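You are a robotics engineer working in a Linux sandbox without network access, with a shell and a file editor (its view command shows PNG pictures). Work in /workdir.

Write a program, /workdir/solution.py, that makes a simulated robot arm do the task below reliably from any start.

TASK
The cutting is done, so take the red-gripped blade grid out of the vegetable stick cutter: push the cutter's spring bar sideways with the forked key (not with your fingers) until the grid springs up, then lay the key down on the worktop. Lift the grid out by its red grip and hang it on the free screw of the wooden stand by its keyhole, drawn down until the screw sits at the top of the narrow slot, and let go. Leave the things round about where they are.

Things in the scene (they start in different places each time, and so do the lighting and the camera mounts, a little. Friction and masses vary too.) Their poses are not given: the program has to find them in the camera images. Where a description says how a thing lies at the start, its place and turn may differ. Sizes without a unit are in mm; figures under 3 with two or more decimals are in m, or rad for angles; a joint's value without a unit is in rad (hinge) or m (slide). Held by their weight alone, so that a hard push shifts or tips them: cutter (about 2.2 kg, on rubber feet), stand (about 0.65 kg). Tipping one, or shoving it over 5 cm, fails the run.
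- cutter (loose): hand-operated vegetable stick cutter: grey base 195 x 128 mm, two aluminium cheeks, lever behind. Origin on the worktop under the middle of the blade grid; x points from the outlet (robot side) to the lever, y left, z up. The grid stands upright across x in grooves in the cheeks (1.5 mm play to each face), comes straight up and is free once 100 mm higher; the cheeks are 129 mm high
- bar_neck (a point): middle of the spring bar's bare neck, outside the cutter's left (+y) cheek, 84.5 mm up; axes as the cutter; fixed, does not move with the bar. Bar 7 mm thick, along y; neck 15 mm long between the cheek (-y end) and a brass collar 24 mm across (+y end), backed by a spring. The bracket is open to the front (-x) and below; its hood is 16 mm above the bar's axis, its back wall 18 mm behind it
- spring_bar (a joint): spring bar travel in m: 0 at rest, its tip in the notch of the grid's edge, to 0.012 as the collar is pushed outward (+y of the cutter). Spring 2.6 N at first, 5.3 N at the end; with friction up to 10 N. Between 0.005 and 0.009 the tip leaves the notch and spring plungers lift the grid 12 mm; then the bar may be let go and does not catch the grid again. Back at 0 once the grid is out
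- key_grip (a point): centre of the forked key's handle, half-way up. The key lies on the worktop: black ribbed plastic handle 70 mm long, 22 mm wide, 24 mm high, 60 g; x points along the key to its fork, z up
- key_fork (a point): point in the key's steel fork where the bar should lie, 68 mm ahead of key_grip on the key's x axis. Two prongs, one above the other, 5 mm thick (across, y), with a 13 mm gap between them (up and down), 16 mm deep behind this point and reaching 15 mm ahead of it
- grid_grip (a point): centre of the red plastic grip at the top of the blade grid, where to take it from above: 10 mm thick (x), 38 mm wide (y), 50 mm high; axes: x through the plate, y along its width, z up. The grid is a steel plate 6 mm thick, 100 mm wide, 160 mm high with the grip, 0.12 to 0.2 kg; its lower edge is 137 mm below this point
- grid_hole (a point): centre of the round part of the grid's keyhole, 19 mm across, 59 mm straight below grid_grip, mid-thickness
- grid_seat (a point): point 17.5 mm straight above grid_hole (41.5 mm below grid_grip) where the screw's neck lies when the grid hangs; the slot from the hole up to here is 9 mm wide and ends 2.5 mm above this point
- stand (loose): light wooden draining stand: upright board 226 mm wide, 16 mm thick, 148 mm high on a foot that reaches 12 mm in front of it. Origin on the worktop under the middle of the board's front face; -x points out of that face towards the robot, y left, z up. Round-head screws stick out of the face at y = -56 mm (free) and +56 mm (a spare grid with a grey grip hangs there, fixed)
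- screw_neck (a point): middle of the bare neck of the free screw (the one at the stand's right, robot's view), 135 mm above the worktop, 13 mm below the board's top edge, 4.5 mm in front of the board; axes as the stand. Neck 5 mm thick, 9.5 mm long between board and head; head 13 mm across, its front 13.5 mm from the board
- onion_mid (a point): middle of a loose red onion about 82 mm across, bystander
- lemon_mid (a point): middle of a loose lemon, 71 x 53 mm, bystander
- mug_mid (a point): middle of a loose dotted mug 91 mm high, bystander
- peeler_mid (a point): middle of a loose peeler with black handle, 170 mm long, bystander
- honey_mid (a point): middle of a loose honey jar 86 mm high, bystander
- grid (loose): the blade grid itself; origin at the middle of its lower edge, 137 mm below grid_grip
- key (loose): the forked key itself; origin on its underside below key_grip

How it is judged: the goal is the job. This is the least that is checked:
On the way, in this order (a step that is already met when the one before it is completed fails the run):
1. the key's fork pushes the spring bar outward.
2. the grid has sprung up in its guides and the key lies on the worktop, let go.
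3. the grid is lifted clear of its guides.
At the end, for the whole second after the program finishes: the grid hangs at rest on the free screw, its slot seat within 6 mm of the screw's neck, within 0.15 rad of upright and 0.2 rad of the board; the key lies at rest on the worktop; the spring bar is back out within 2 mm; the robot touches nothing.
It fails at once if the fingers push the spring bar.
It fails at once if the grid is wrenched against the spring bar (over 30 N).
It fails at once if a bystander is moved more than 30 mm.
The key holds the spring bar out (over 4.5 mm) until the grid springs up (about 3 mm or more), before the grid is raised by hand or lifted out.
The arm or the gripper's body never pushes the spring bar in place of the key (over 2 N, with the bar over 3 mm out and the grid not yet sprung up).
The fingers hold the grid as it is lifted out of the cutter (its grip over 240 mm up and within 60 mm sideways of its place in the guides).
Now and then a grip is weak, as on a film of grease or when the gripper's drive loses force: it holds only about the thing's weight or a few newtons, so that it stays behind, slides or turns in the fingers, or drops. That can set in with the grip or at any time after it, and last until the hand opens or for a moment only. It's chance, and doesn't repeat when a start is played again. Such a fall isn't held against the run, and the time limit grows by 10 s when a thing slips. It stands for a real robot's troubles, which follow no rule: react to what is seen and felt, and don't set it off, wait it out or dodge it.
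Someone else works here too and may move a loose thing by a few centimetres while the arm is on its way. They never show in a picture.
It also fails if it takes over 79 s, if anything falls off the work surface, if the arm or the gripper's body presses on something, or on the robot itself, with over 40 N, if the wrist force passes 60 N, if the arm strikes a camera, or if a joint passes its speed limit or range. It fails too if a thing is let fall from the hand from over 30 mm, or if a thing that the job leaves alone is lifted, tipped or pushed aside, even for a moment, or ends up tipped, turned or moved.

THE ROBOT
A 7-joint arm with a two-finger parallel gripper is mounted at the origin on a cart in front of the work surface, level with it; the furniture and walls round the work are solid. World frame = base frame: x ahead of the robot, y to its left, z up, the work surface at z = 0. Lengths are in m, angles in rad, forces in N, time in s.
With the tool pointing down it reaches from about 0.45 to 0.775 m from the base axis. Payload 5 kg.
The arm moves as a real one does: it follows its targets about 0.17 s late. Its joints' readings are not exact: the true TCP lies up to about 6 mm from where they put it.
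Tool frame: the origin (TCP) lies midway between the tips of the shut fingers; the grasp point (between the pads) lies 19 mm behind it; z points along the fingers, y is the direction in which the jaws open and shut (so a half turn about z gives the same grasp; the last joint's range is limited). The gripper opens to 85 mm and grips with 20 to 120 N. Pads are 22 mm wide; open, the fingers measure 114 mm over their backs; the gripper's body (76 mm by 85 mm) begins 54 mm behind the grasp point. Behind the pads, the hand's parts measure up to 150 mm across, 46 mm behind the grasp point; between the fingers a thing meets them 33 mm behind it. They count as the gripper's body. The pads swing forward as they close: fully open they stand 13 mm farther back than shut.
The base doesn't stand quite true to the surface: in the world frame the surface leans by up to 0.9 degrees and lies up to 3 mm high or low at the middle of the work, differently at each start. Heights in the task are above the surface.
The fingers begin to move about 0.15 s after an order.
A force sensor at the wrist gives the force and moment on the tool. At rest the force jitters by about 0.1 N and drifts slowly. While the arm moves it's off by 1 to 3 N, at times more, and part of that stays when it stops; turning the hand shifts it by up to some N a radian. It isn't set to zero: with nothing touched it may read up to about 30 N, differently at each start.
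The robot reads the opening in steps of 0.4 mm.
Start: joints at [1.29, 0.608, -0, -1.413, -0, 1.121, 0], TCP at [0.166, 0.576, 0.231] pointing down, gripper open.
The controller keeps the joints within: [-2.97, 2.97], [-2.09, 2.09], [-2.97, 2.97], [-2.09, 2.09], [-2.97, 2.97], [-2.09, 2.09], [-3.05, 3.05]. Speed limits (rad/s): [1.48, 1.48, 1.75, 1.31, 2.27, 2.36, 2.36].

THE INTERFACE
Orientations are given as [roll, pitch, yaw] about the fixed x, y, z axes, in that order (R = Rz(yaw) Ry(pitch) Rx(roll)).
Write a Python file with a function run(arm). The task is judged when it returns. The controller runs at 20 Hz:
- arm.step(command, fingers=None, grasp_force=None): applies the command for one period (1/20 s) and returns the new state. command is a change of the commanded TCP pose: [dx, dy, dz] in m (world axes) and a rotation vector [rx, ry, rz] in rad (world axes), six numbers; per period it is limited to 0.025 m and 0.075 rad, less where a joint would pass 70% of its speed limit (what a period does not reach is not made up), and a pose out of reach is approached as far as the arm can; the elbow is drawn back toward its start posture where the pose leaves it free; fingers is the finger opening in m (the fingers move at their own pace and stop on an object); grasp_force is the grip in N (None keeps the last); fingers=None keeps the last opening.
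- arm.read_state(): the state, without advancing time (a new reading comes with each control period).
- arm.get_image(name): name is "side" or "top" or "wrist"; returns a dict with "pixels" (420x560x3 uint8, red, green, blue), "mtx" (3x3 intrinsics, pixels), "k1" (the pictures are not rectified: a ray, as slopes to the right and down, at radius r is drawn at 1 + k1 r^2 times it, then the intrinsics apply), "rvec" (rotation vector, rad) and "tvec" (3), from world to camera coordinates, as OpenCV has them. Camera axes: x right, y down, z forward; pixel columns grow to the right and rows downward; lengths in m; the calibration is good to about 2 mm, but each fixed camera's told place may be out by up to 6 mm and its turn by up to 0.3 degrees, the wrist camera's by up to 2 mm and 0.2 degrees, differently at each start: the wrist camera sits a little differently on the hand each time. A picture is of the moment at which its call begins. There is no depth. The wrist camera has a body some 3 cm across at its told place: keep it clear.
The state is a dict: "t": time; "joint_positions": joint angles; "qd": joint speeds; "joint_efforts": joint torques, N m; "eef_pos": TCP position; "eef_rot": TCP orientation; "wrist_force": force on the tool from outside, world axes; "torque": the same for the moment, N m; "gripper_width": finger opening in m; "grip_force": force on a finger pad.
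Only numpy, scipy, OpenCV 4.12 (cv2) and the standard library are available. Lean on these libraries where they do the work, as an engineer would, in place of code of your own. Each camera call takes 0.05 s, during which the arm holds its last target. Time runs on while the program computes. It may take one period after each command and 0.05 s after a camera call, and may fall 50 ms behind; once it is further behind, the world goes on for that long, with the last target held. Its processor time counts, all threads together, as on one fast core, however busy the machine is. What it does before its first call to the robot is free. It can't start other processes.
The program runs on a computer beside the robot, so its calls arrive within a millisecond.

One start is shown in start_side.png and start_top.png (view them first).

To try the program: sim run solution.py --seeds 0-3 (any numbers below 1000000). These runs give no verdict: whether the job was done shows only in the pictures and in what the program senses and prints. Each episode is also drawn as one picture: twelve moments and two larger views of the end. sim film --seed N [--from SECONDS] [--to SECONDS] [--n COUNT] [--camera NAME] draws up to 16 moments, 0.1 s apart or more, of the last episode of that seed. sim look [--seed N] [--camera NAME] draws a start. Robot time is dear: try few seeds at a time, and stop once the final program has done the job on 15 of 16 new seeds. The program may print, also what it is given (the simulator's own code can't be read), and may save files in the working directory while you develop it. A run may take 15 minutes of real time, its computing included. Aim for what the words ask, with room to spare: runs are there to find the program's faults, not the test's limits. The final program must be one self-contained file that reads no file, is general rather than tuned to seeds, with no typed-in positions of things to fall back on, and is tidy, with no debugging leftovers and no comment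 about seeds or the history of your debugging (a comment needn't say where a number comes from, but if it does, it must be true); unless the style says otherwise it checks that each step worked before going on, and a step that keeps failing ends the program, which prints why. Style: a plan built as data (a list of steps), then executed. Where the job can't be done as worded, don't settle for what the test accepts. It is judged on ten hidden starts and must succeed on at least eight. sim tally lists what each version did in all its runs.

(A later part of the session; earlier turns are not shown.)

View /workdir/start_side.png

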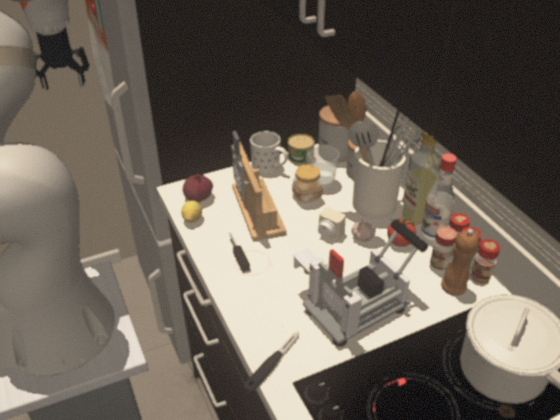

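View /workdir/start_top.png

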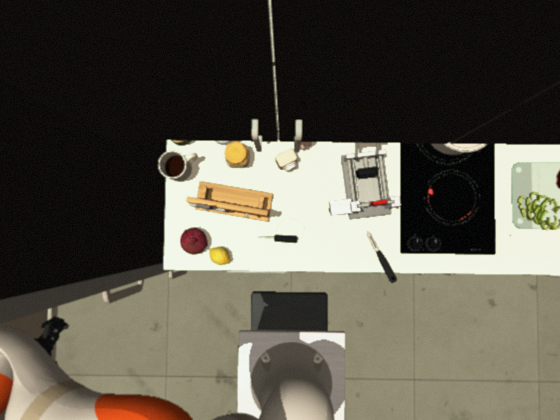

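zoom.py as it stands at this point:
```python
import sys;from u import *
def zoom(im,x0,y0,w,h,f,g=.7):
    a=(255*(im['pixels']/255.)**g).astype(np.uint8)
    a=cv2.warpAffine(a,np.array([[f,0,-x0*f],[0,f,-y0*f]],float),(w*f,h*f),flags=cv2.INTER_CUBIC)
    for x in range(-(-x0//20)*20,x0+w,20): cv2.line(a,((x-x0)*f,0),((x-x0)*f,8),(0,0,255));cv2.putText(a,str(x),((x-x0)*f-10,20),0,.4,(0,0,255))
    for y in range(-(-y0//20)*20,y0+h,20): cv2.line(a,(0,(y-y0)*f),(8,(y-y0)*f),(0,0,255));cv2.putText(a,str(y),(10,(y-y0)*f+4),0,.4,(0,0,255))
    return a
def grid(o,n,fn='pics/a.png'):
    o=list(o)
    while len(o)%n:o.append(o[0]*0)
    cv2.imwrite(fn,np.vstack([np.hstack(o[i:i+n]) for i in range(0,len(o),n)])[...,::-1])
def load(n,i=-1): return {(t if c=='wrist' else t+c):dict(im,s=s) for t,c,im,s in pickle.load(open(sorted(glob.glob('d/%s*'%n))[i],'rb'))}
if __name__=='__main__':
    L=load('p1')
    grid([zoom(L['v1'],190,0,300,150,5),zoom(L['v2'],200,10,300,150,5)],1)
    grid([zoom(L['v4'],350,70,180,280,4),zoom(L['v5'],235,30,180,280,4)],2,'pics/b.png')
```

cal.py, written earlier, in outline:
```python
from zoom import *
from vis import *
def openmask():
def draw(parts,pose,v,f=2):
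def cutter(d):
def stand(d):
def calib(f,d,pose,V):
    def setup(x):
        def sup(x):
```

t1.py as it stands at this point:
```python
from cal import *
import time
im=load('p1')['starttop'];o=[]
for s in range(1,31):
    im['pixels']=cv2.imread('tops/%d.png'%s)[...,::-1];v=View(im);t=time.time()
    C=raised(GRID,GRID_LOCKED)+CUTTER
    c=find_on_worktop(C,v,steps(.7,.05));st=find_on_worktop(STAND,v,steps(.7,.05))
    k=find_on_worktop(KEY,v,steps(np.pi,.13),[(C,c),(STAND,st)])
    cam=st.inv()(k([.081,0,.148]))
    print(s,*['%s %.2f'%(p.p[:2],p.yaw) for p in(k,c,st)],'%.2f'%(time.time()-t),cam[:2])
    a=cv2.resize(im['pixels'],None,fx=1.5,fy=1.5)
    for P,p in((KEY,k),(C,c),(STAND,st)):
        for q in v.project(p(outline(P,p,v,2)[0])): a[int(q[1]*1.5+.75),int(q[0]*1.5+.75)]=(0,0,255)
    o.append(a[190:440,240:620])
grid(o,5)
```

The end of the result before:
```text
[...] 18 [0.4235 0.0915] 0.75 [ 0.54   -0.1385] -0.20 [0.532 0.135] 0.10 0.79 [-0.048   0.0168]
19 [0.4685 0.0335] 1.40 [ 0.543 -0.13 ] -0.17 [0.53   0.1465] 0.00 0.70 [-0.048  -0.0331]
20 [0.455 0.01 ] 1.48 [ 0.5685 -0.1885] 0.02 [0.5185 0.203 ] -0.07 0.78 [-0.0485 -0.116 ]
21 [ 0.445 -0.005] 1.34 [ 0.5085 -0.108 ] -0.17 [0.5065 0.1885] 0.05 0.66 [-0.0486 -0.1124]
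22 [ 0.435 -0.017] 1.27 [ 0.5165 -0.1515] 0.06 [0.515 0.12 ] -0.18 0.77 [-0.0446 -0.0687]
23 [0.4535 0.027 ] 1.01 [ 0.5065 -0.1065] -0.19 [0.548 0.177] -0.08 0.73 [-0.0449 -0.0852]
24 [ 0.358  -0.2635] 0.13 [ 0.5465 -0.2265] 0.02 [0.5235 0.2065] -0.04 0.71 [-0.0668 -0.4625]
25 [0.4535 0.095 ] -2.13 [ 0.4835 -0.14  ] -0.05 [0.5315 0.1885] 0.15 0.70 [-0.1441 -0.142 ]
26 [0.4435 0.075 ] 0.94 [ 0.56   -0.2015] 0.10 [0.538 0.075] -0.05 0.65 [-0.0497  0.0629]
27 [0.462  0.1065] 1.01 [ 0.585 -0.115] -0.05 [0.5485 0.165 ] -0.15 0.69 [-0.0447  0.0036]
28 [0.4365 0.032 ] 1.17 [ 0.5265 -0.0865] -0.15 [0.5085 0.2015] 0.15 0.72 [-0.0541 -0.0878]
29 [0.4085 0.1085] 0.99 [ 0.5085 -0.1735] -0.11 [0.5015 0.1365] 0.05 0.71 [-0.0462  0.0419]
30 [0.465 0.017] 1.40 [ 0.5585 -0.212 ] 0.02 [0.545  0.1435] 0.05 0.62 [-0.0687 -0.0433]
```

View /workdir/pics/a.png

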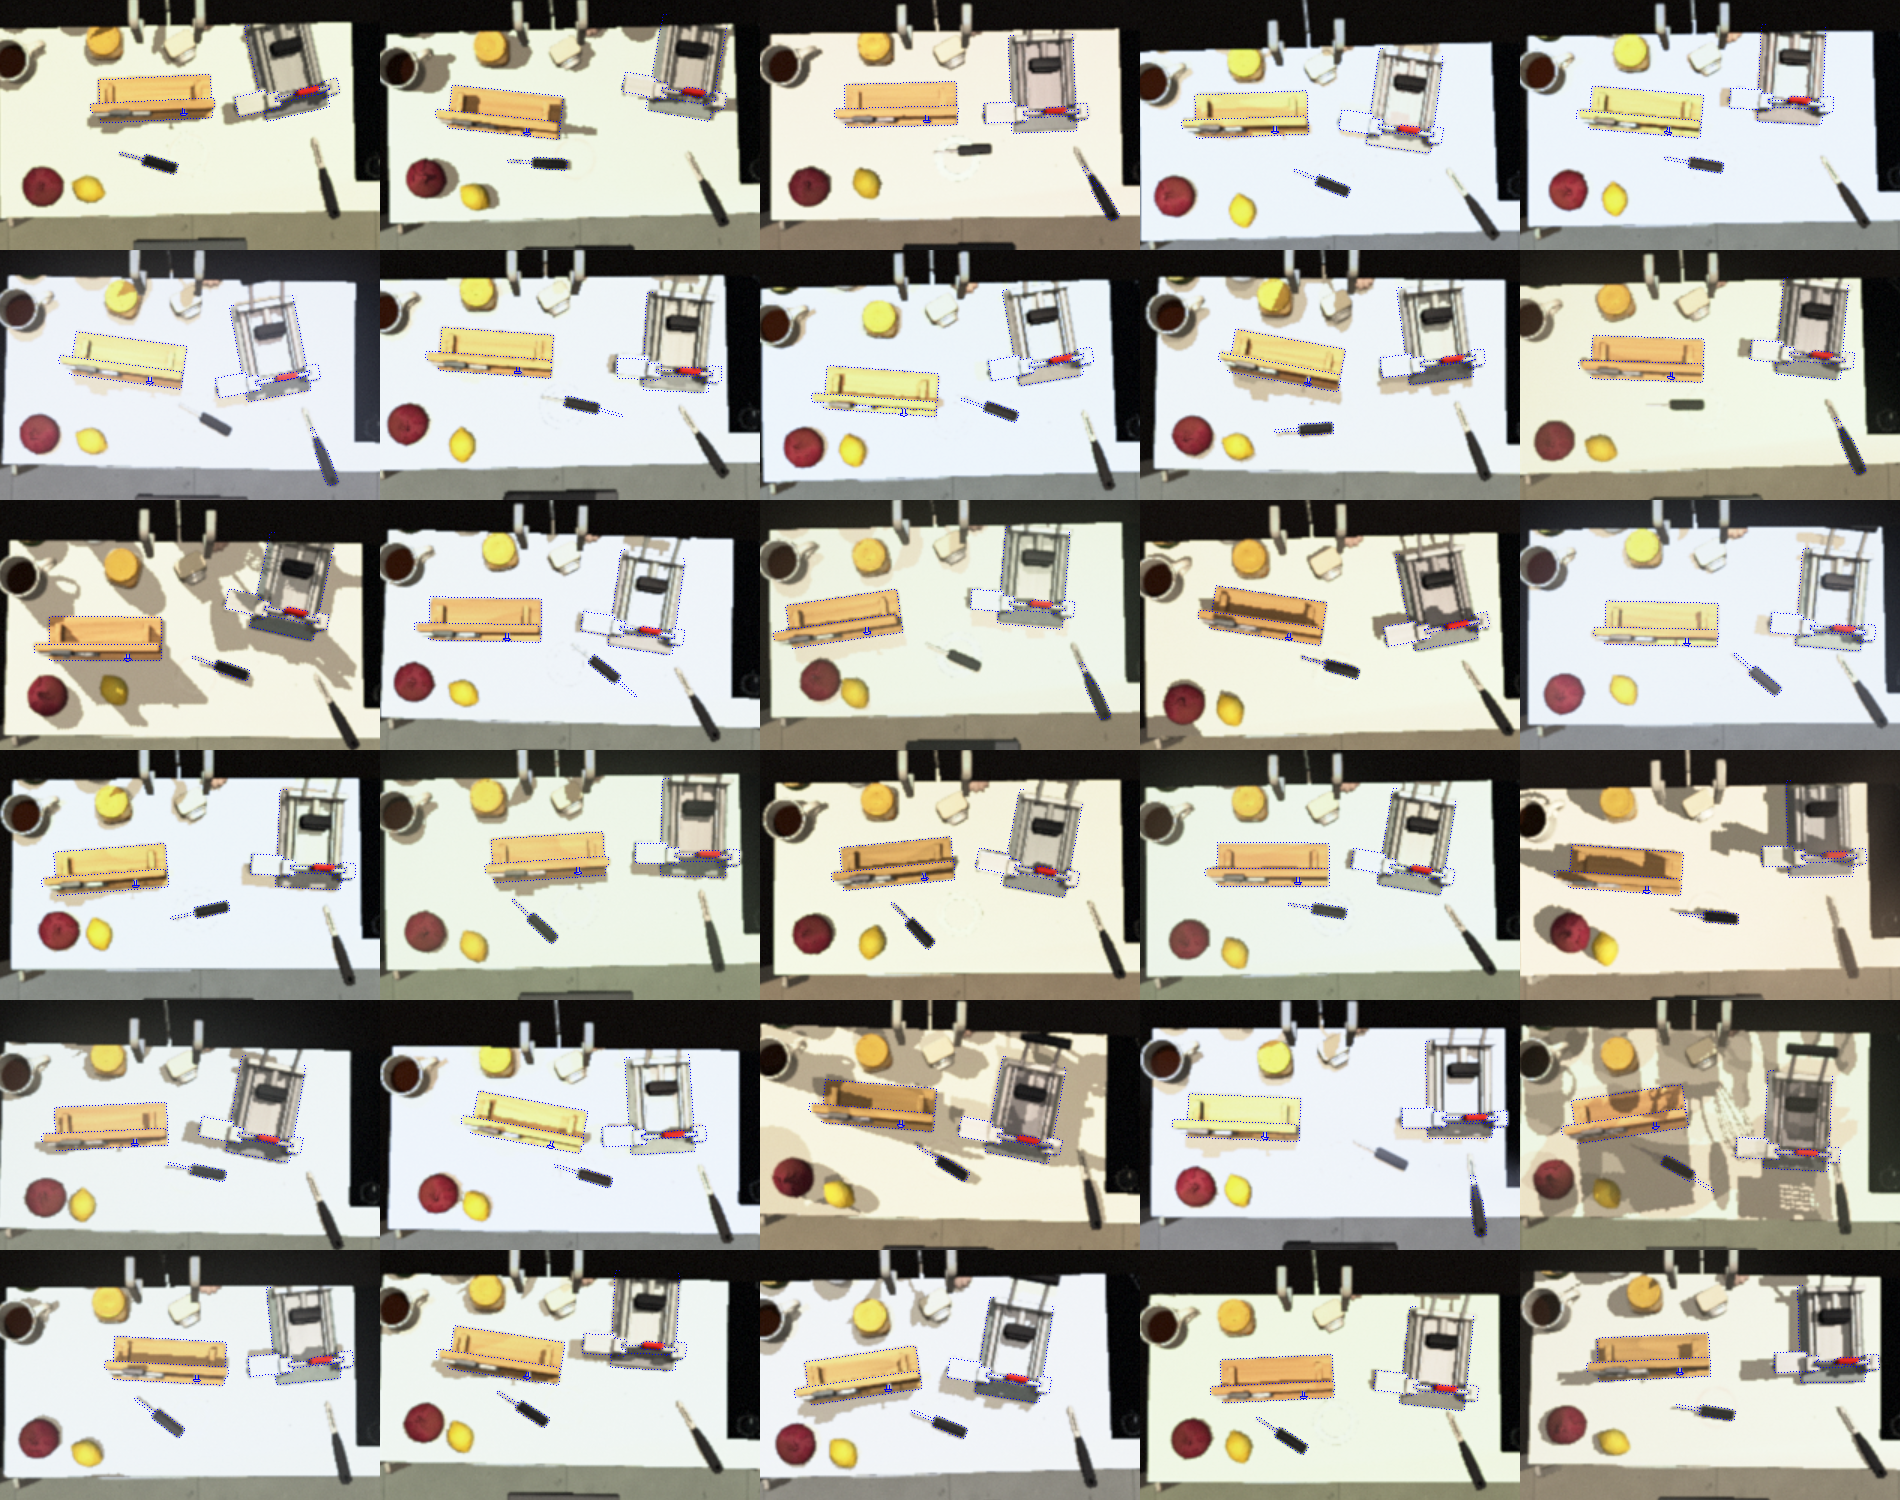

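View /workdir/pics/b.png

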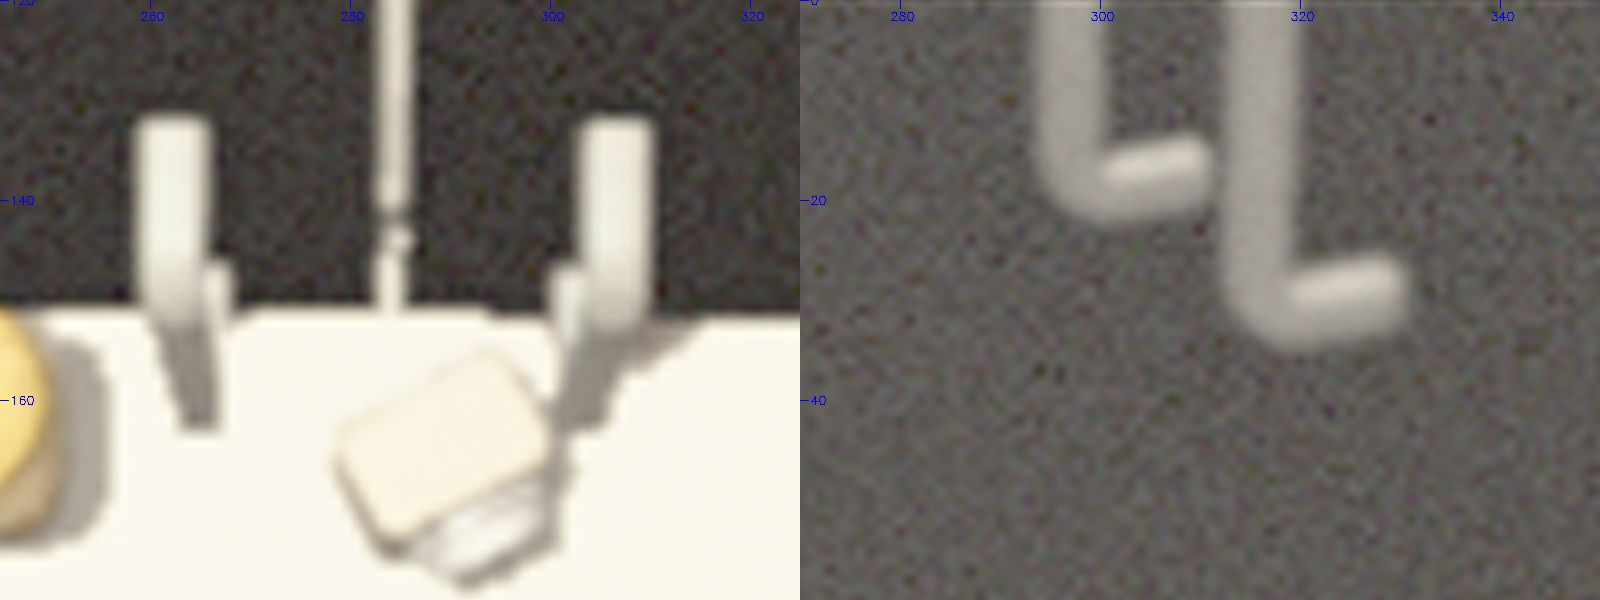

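```bash
cd /workdir; sed -i 's/find_on_worktop(KEY,v,steps(np.pi,.13)/find_on_worktop(KEY[:1],v,1+steps(np.pi\/2,.13)/' t1.py; python3 t1.py | cut -c1-30 | paste - - -
python3 -c "
from zoom import *
L=load('p1');T=L['starttop'];S=L['startside']
for a,b in [((301.5,146.5),(330,29)),((302.5,160.5),(316,31)),((265,160.5),(297,18))]:print(tri([(T,np.array(a)),(S,np.array(b))]))"
cat > ctl.txt <<'E'


# ---------------------------------------------------------------- the arm

class Trouble(Exception):
    """A step did not work; `resume` names the step to go back to, if not the same one."""

    def __init__(self, reason, resume=None):
        super().__init__(reason)
        self.resume = resume


RATE = 20
SHOULDER, UPPER_ARM, FOREARM, WRIST_TO_TCP = 0.36, 0.42, 0.40, 0.2994
JOINT_SPEEDS = 0.6 * np.array([1.48, 1.48, 1.31, 2.36, 2.36])       # joints 1, 2, 4, 6, 7
NEAREST_WRIST = 0.425       # from the shoulder, with the elbow just short of its stop
TOOL_TO_HAND = np.diag([1.0, -1.0, -1.0])


def at(x=0.0, y=0.0, z=0.0, yaw=0.0, pitch=0.0):
    """A pose from millimetres."""
    return Pose(np.array([x, y, z]) * MM, Rotation.from_euler("xyz", [0, pitch, yaw]).as_matrix())


def above(pose, height):
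    return Pose(pose.p + [0, 0, height], pose.R)


def level(pose):
    return Pose.upright(pose.p, pose.yaw)


def wrist_from_shoulder(hand_pose):
    return hand_pose([0, 0, WRIST_TO_TCP]) - [0, 0, SHOULDER]


def in_reach(pose):
    """The hand pose, moved outward if it is too near the base."""
    wrist = wrist_from_shoulder(pose)
    radius = np.hypot(*wrist[:2])
    lack = np.sqrt(max(NEAREST_WRIST ** 2 - wrist[2] ** 2, 0)) - radius
    return Pose(pose.p + max(lack, 0) / radius * wrist * [1, 1, 0], pose.R)


def rough_joints(path):
    """Joint angles along a path with the elbow straight up: good enough to pace a move."""
    radius, height = np.hypot(path[:, 0], path[:, 1]), path[:, 2] + WRIST_TO_TCP - SHOULDER
    elbow = np.arccos(np.clip((radius ** 2 + height ** 2 - UPPER_ARM ** 2 - FOREARM ** 2)
                              / (2 * UPPER_ARM * FOREARM), -1, 1))
    shoulder = np.arctan2(radius, height) - np.arctan2(FOREARM * np.sin(elbow), UPPER_ARM + FOREARM * np.cos(elbow))
    base = np.arctan2(path[:, 1], path[:, 0])
    return np.c_[base, shoulder, elbow, shoulder + elbow, base - path[:, 5]]


class Hand:
    """Moves the hand. Its frame: origin at the TCP, z up the tool, x towards the wrist camera."""

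    def __init__(self, arm):
        self.arm, self.state = arm, arm.read_state()
        self.target = self.pose

    @property
    def pose(self):
        return Pose(self.state["eef_pos"], Rotation.from_euler("xyz", self.state["eef_rot"]).as_matrix() @ TOOL_TO_HAND)

    @property
    def force(self):
        return np.array(self.state["wrist_force"])

    @property
    def opening(self):
        return self.state["gripper_width"]

    def step(self, target, **fingers):
        turn = Rotation.from_matrix(target.R @ self.target.R.T).as_rotvec()
        self.state = self.arm.step(np.r_[target.p - self.target.p, turn], **fingers)
        self.target = target

    def wait(self, seconds):
        """Holds still; returns the mean force meanwhile."""
        forces = []
        for _ in range(round(seconds * RATE)):
            self.step(self.target)
            forces.append(self.force)
        return np.mean(forces, axis=0)

    def settle(self):
        self.wait(0.15)
        for _ in range(RATE):
            before = self.pose
            self.step(self.target)
            if gap(before, self.pose) < 0.1 * MM:
                break

    def order_fingers(self, opening, force=None):
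        self.step(self.target, fingers=opening, grasp_force=force)

    def fingers(self, opening, force=None):
        """Orders an opening and waits until the fingers have stopped."""
        self.order_fingers(opening, force)
        self.wait(0.2)
        for _ in range(15):
            before = self.opening
            self.wait(0.15)
            if abs(self.opening - before) < 0.5 * MM:
                break

    def path(self, goals, speed, ramp):
        """One target per period on a smooth curve through the goals."""
        knots = np.array([np.r_[g.p, Rotation.from_matrix(g.R).as_euler("xyz")] for g in (self.target, *goals)])
        legs = np.linalg.norm(np.diff(knots, axis=0) * [1, 1, 1, 0.2, 0.2, 0.2], axis=1) + 1e-6
        curve = PchipInterpolator(np.r_[0, np.cumsum(legs)], knots)(np.linspace(0, legs.sum(), 100))
        change = np.abs(np.diff(curve, axis=0))
        needs = np.c_[np.abs(np.diff(rough_joints(curve), axis=0)) / JOINT_SPEEDS,
                      np.linalg.norm(change[:, :3], axis=1) / speed, change[:, 3:] / [0.4, 0.4, 1.35]]
        clock = np.r_[0, np.cumsum(needs.max(1) + 1e-9)]
        pace = np.cumsum(np.convolve(np.ones(int(np.ceil(clock[-1] * RATE))), np.ones(round(ramp * RATE))))
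        rows = np.array([np.interp(pace / pace[-1] * clock[-1], clock, column) for column in curve.T]).T
        return [Pose(p, R) for p, R in zip(rows[:, :3], Rotation.from_euler("xyz", rows[:, 3:]).as_matrix())]

    def feel(self, *goals, speed, limit, along=None, ramp=0.15):
        """Moves until the force (its part `along` a direction, if given) has changed by `limit`.

        Returns True if it stopped on such a touch, False if it reached the last goal.
        """
        zero = self.force
        targets = self.path(goals, speed, ramp)
        for target in targets + [targets[-1]] * 3:
            self.step(target)
            push = self.force - zero
            if (np.linalg.norm(push) if along is None else push @ along) > limit:
                self.stop()
                return True
        return False

    def stop(self):
        """Takes the target, which runs ahead of the arm, back to where the arm is."""
        here, ahead = self.pose, self.target
        count = int(gap(here, ahead, lever=0.3) / 0.02) + 1
        turn = Rotation.from_matrix(ahead.R.T @ here.R).as_rotvec()
        for i in range(1, count + 1):
            self.step(ahead.nudged(np.r_[ahead.inv()(here.p), turn] * i / count))
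        self.settle()

    def move(self, *goals, speed=0.35, ramp=0.3):
        """A move through free space."""
        for _ in range(3):
            if self.feel(*goals, speed=speed, limit=14, ramp=ramp):
                self.target = self.pose
                raise Trouble("the hand met something on its way")
            self.settle()
            if gap(self.pose, goals[-1]) < 0.6 * MM:
                return
            self.target, goals = self.pose, goals[-1:]      # the controller cut some periods short
        raise Trouble("the arm cannot reach its goal")

    def hop(self, goal, **pace):
        """A move that does its sideways part at the higher of its two heights."""
        rise = goal.p[2] - self.target.p[2]
        self.move(above(self.target, 0.8 * rise) if rise > 0 else above(goal, -0.8 * rise), goal, **pace)

    def look(self):
        """A wrist picture with the gripper masked out."""
        view = View(self.arm.get_image("wrist"))
        half = self.opening / 2 / MM
        tip = 13 * (half / 42.5) ** 2
        blocks = [((-39, 39), (-44, 44), (72, 110))]
        for s in (-1, 1):
            blocks += [((-14, 14), (s * (half + 0.5), s * (half + 18)), (tip - 2, 50)),
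                       ((-21, 21), (s * (half + 2), s * (half + 45)), (tip + 36, 100))]
        for block in blocks:
            uv = view.project(self.pose(np.array(list(itertools.product(*block))) * MM))
            cv2.fillConvexPoly(view.usable, cv2.convexHull(uv.astype(np.int32)), 0)
        return view


def gap(a, b, lever=0.1):
    """How far two poses are apart: their distance plus their angle on a lever."""
    return np.linalg.norm(a.p - b.p) + lever * np.linalg.norm(cv2.Rodrigues(a.R.T @ b.R)[0])
E
cat > job.txt <<'E'


# ---------------------------------------------------------------- the job

# How far a fit may stray from its prior: x, y, z in m, then about x, y, z in rad.
ON_WORKTOP = np.array([0.02, 0.02, 0.004, 0.008, 0.008, 0.2])
IN_GUIDES = np.array([0.002, 0.002, 0.001, 0.015, 0.015, 0.015])
KEY_IN_JAWS = np.array([0.0003, 0.003, 0.0002, 0.002, 0.002, 0.02])
GRID_IN_JAWS = np.array([0.003, 0.0003, 0.0002, 0.002, 0.005, 0.01])

FORK = at(68, 0, 12)                # in the key's frame
BAR_NECK = at(0, 74.5, 84.5)        # in the cutter's frame
HOLE = at(0, 0, 78)                 # in the grid's frame
GRID_GRASP = at(0, 0, 119, yaw=-np.pi / 2)
SCREW_NECK = at(-4.7, -56, 135)     # in the stand's frame
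SLOT = 17.5
UP = np.array([0.0, 0.0, 1.0])
GRIP_FORCE = 100


class Job:
    def __init__(self, arm):
        self.arm, self.hand = arm, Hand(arm)
        self.held = None
        self.jaw_middle = 0.0

    def survey(self, name, parts, stations, **pace):
        pose, views = getattr(self, name), []
        for _ in range(3):
            for station in stations:
                self.hand.hop(in_reach(station(level(pose))), **pace)
                view = self.look()
                seen, (share,) = fit(parts, [view], search_near(parts, view, pose, 0.05, 0.3), ON_WORKTOP)
                DBG(name + '1', view, parts, seen, share)
                if np.linalg.norm((seen.p - pose.p)[:2]) + 0.1 * abs(wrap(seen.yaw - pose.yaw)) > 8 * MM:
                    views = []
                views.append(view)
                pose = seen
                if len(views) > 1:
                    pose, shares = fit(parts, views, seen, ON_WORKTOP, Pose.upright(seen.p * [1, 1, 0], seen.yaw))
                    DBG(name, None, parts, pose, shares)
                setattr(self, name, pose)
            if len(views) >= 2:
                return views
        raise Trouble("moves")

    def look(self):
        view = self.hand.look()
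        if self.held:
            parts, in_hand = self.held
            for piece in parts:
                hull = cv2.convexHull(view.project((self.hand.pose * in_hand)(piece.cloud)).astype(np.int32))
                cv2.fillConvexPoly(view.usable, hull, 0)
        return view

    def find_things(self):
        view = View(self.arm.get_image("top"))
        cutter = raised(GRID, GRID_LOCKED) + CUTTER
        self.cutter = find_on_worktop(cutter, view, steps(0.6, 0.06))
        self.stand = find_on_worktop(STAND, view, steps(0.6, 0.06))
        self.key = find_on_worktop(KEY[:1], view, 1 + steps(np.pi / 2, 0.13), [(cutter, self.cutter), (STAND, self.stand)])
        for n in ('key','cutter','stand'): DBG('top '+n,None,None,getattr(self,n))

    def enter(self):
        self.hand.move(at(120, 420, 300, 1.4), at(220, 260, 330, 1.3), at(400, 80, 290, 1.2), in_reach(self.key * at(-20, 50, 190)), speed=0.45)

    def pick_key(self):
        hand = self.hand
        hand.order_fingers(0.055)
        self.survey("key", KEY, [lambda k: k * at(-20, 50, 190), lambda k: k * at(0, 0, 50)])
        self.key_place = level(self.key) * at(0, 0, 4)
        hand.feel(self.key_place, speed=0.08, limit=8, ramp=0.3)
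        hand.settle()
        hand.fingers(0, GRIP_FORCE)
        view = hand.look()
        pose, share = fit(KEY, [view], hand.pose * at(0, 0, -4), KEY_IN_JAWS, reaches=(9, 4, 2))
        self.held = KEY, hand.pose.inv() * pose
        self.jaw_middle = self.held[1].p[1]
        DBG('keyheld', view, KEY, pose, share, self.held[1], hand.opening, hand.state['grip_force'])
        hand.move(above(hand.target, 0.02))
        view = hand.look()
        pose, share = fit(KEY, [view], hand.pose * self.held[1], np.array([.003,.001,.003,.002,.05,.02]), reaches=(9, 4, 2))
        DBG('keylift', view, KEY, pose, share, hand.pose.inv() * pose)

    def grip_height(self):
        view = View(self.arm.get_image("side"))
        places = self.cutter([(x, 0, GRID_LOCKED + 0.006 + z) for x in steps(0.018, MM) for z in steps(0.025, MM)])
        p = search(GRID[:1], view, places, [self.cutter.yaw], MM)
        DBG('side', view, GRID[:1], p)
        return p.p[2]

    def push_bar(self):
        hand = self.hand
        fork = (self.held[1] * FORK).inv()
        self.survey("cutter", raised(GRID, GRID_LOCKED) + CUTTER,
                    [lambda c: c * at(-85, 20, 215), lambda c: c * at(-80, 100, 145), lambda c: c * BAR_NECK * at(-40) * fork])
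        neck = level(self.cutter * BAR_NECK)
        before = self.grip_height()
        DBG('insert')
        if hand.feel(neck * at(-32) * fork, neck * at(1) * fork, speed=0.035, limit=5):
            raise Trouble("fork blocked")
        hand.settle()
        DBG('push', hand.look(), CUTTER, self.cutter)
        r = hand.feel(neck * at(1, 15.5) * fork, speed=0.012, limit=15)
        hand.settle()
        DBG('pushed', hand.look(), CUTTER, self.cutter, r, self.grip_height() - before)
        hand.feel(neck * at(1) * fork, speed=0.04, limit=25)
        hand.move(neck * at(-45) * fork, speed=0.08)

    def lay_key(self):
        hand = self.hand
        hand.move(above(hand.target, 0.09), above(self.key_place, 0.16), above(self.key_place, 0.006))
        DBG('lay')
        hand.feel(self.key_place, speed=0.012, limit=3, along=UP)
        hand.fingers(0.05)
        self.held = None

    def take_grid(self):
        hand = self.hand
        hand.move(above(hand.target, 0.1))
        hand.order_fingers(0.05)
        views = self.survey("cutter", raised(GRID, GRID_SPRUNG) + CUTTER,
                            [lambda c: c * at(-65, 40, 250, -np.pi / 2), lambda c: c * at(0, 30, 225, -np.pi / 2)])
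        grid, share = fit(GRID[:1], views, self.cutter * at(z=GRID_SPRUNG / MM), IN_GUIDES*[1,1,4,1,1,1])
        DBG('grid', views[-1], GRID, grid, share, self.cutter.inv() * grid * at(z=137))
        grasp = Pose(grid(GRID_GRASP.p), self.cutter.R @ GRID_GRASP.R) * at(y=-self.jaw_middle / MM)
        hand.hop(grasp, speed=0.15)
        view = hand.look()
        grid, share = fit(GRID[:1], views + [view], self.cutter * at(z=GRID_SPRUNG / MM), IN_GUIDES*[1,1,4,1,1,1])
        DBG('grid', view, GRID, grid, share, self.cutter.inv() * grid * at(z=137))
        hand.fingers(0, GRIP_FORCE)
        view = hand.look()
        pose, share = fit(GRID, [view], grid, GRID_IN_JAWS, reaches=(9, 4, 2))
        self.held = GRID, hand.pose.inv() * pose
        DBG('gridheld', view, GRID, pose, share, self.held[1]*HOLE, hand.opening, hand.state['grip_force'])
        if hand.feel(grasp * at(z=100), speed=0.07, limit=15, ramp=0.4):
            raise Trouble("grid stuck")
        hand.settle()
        view = hand.look()
        pose, share = fit(GRID, [view], hand.pose * self.held[1], GRID_IN_JAWS, reaches=(9, 4, 2))
        self.held = GRID, hand.pose.inv() * pose
        DBG('gridlift', view, GRID, pose, share, self.held[1]*HOLE, hand.opening, hand.state['grip_force'])

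    def hang(self):
        hand = self.hand
        hole = (self.held[1] * HOLE).inv()
        first = lambda s: s * SCREW_NECK * at(-75, 10, 55) * hole
        goal = in_reach(first(self.stand))
        back = Pose([0.46, *hand.target.p[1:]], hand.target.R)
        hand.move(back, Pose([0.46, goal.p[1], back.p[2]], goal.R), goal, speed=0.25, ramp=0.5)
        self.survey("stand", STAND, [first, lambda s: s * SCREW_NECK * at(-40, 60, 30) * hole, lambda s: s * SCREW_NECK * at(-28, 0, 0) * hole], speed=0.15)
        neck = self.stand * SCREW_NECK
        hand.move(neck * at(-16) * hole, speed=0.05)
        DBG('thread', self.look(), STAND, self.stand)
        r = hand.feel(neck * hole, speed=0.012, limit=2.5)
        hand.settle()
        DBG('down', self.look(), STAND, self.stand, r)
        r = hand.feel(neck * at(z=-13) * hole, speed=0.02, limit=3) or hand.feel(neck * at(z=-22) * hole, speed=0.005, limit=2.5, along=UP)
        DBG('seat', self.look(), STAND, self.stand, r, neck.inv() * hand.pose * hole.inv())
        hand.fingers(0.04)
        self.held = None
        hand.move(above(hand.target, 0.06) * at(y=-5), above(hand.target, 0.07) * at(y=-50), speed=0.15)
        view = hand.look()
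        pose, share = fit(GRID[:1], [view], neck * at(z=-SLOT) * HOLE.inv(), IN_GUIDES)
        DBG('end', view, GRID, pose, share)


def run(arm):
    job = Job(arm)
    for f in (job.find_things, job.enter, job.pick_key, job.push_bar, job.lay_key, job.take_grid, job.hang):
        f()
E
cat > harness.txt <<'E'

# ---- development harness
import pickle,time,os,traceback
np.set_printoptions(precision=2,suppress=True,linewidth=170)
_L={'dbg':[],'st':[]};_A=[None]
def _f(x):
    if isinstance(x,Pose): return '<%s %s>'%((x.p*1000).round(1),(Rotation.from_matrix(x.R).as_euler('xyz')*1000).round())
    if isinstance(x,(list,tuple)): return str(np.array(x))
    return '%.4g'%x if isinstance(x,float) else str(x)
def DBG(tag,view=None,parts=None,pose=None,*a):
    st=_A[0].read_state()
    print('%.1f'%st['t'],tag,*[_f(x) for x in (pose,)+a if x is not None])
    _L['dbg'].append(dict(tag=tag,st=st,im=view and view._im,usable=view and view.usable>0,parts=parts and [tuple(p) for p in parts],pose=pose and (pose.p,pose.R)))
_vi=View.__init__
def _vi2(s,im,*a): s._im=im;_vi(s,im,*a)
View.__init__=_vi2
class _W:
    def __init__(s,a): s.a=a;s.read_state=a.read_state;s.get_image=a.get_image
    def step(s,*a,**k):
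        r=s.a.step(*a,**k);_L['st'].append(r);return r
_run=run
def run(arm):
    _A[0]=arm
    try: _run(_W(arm))
    except Exception: print(traceback.format_exc()[-600:])
    finally:
        n='r_%d'%(time.time()*100%1e8);print('LOG',n);pickle.dump(_L,open('/workdir/d/%s.pkl'%n,'wb'))
E
cat > show.py <<'E'
import sys;from cal import *
L=pickle.load(open('d/%s.pkl'%sys.argv[1],'rb'));o=[]
for d in L['dbg']:
    if d['im'] is None or (len(sys.argv)>2 and not any(d['tag'].startswith(t) for t in sys.argv[2].split(','))):continue
    v=View(d['im']);a=(255*(d['im']['pixels']/255)**.7).astype(np.uint8)
    a[cv2.morphologyEx(d['usable'].astype(np.uint8),cv2.MORPH_GRADIENT,np.ones((2,2)))>0]=(0,0,255)
    if d['parts'] and d['pose']:
        P=[Part(*p) for p in d['parts']];p=Pose(*d['pose'])
        for q in np.round(v.project(p(outline(P,p,v,3)[0]))).astype(int):
            if 0<=q[0]<560 and 0<=q[1]<420:a[q[1],q[0]]=(0,255,0)
    cv2.putText(a,'%s %.1f'%(d['tag'],d['st']['t']),(8,410),0,.6,(255,255,0),2);o.append(a)
grid(o,4 if len(o)>9 else 3)
E
cat vis.py ctl.txt job.txt harness.txt > dev.py; time sim run dev.py --seeds 0
```

```text
1 [0.4615 0.0915] 1.26 [ 0.593	2 [0.463 0.073] 1.52 [ 0.5915 	3 [ 0.4915 -0.017 ] 1.65 [ 0.5
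4 [0.4185 0.0265] 1.13 [ 0.525	5 [0.46 0.04] 1.39 [ 0.5765 -0	6 [ 0.4415 -0.0185] 1.00 [ 0.5
7 [0.48   0.0085] 1.33 [ 0.54 	8 [ 0.4685 -0.07  ] 1.26 [ 0.5	9 [0.4335 0.06  ] 1.65 [ 0.561
10 [0.48  0.077] 1.58 [ 0.5685	11 [ 0.4485 -0.05  ] 1.26 [ 0.	12 [ 0.4515 -0.0365] 0.87 [ 0.
13 [0.47   0.0035] 1.13 [ 0.57	14 [0.453  0.0085] 1.26 [ 0.53	15 [ 0.43   -0.0785] 0.87 [ 0.
16 [ 0.4715 -0.0115] 1.78 [ 0.	17 [0.4335 0.0865] 0.80 [ 0.57	18 [0.4235 0.0915] 0.80 [ 0.54
19 [0.4685 0.0335] 1.39 [ 0.54	20 [0.455 0.01 ] 1.45 [ 0.5685	21 [ 0.445 -0.005] 1.39 [ 0.50
22 [ 0.435 -0.018] 1.26 [ 0.51	23 [0.4535 0.028 ] 1.06 [ 0.50	24 [ 0.473  -0.0915] 1.07 [ 0.
25 [0.4535 0.095 ] 1.07 [ 0.48	26 [0.4435 0.075 ] 0.93 [ 0.56	27 [0.462  0.1065] 1.00 [ 0.58
28 [0.4365 0.032 ] 1.13 [ 0.52	29 [0.4085 0.1085] 1.00 [ 0.50	30 [0.4635 0.017 ] 1.45 [ 0.55
(array([0.6357, 0.0029, 0.5246]), [np.float64(0.9), np.float64(0.9)])
(array([0.6066, 0.0017, 0.5266]), [np.float64(1.7), np.float64(1.8)])
(array([0.6056, 0.0741, 0.5293]), [np.float64(1.9), np.float64(1.9)])
seed 0: ran (9.29 s, 0.54 s of it while the program computed)
  peaks (forces smoothed over 0.04 s; joint_speed as a share of its limit): {'wrist_N': 18.52, 'joint_speed': 0.59}
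  printed:
    0.5 top key <[451.5 -53.    0. ] [  0.   0. 806.]>
    0.5 top cutter <[ 538.5 -200.     0. ] [   0.    0. -222.]>
    0.5 top stand <[523.5 183.5   0. ] [   0.    0. -200.]>
    4.3 key1 <[446.8 -55.3  -1.2] [  0.  -0. 792.]> 0.8919
    5.6 key1 <[445.3 -57.4  -0.4] [  1.  -1. 807.]> 0.98
    5.6 key <[445.5 -57.1  -0.7] [  5.  -1. 806.]> [0.84 0.94]
    7.5 keyheld <[445.8 -57.7  -0.4] [  1.  -0. 813.]> [0.93] <[-0.2 -0.6 -4. ] [ 0. -0.  7.]> 0.01988 97.36
    Traceback (most recent call last):
      File "/workdir/dev.py", line 688, in run
        try: _run(_W(arm))
             ~~~~^^^^^^^^^
      File "/workdir/dev.py", line 664, in run
        f()
        ~^^
      File "/workdir/dev.py", line 573, in pick_key
        hand.move(above(hand.target, 0.02))
        ~~~~~~~~~^^^^^^^^^^^^^^^^^^^^^^^^^^
      File "/workdir/dev.py", line 464, in move
        raise Trouble("the hand met something on its way")
    program.Trouble: the hand met something on its way
    
    LOG r_21757843
seed 0 drawn, picture: /workdir/pics/film_3_0.png
1 run

real	0m19.314s
user	0m0.022s
sys	0m0.005s
```

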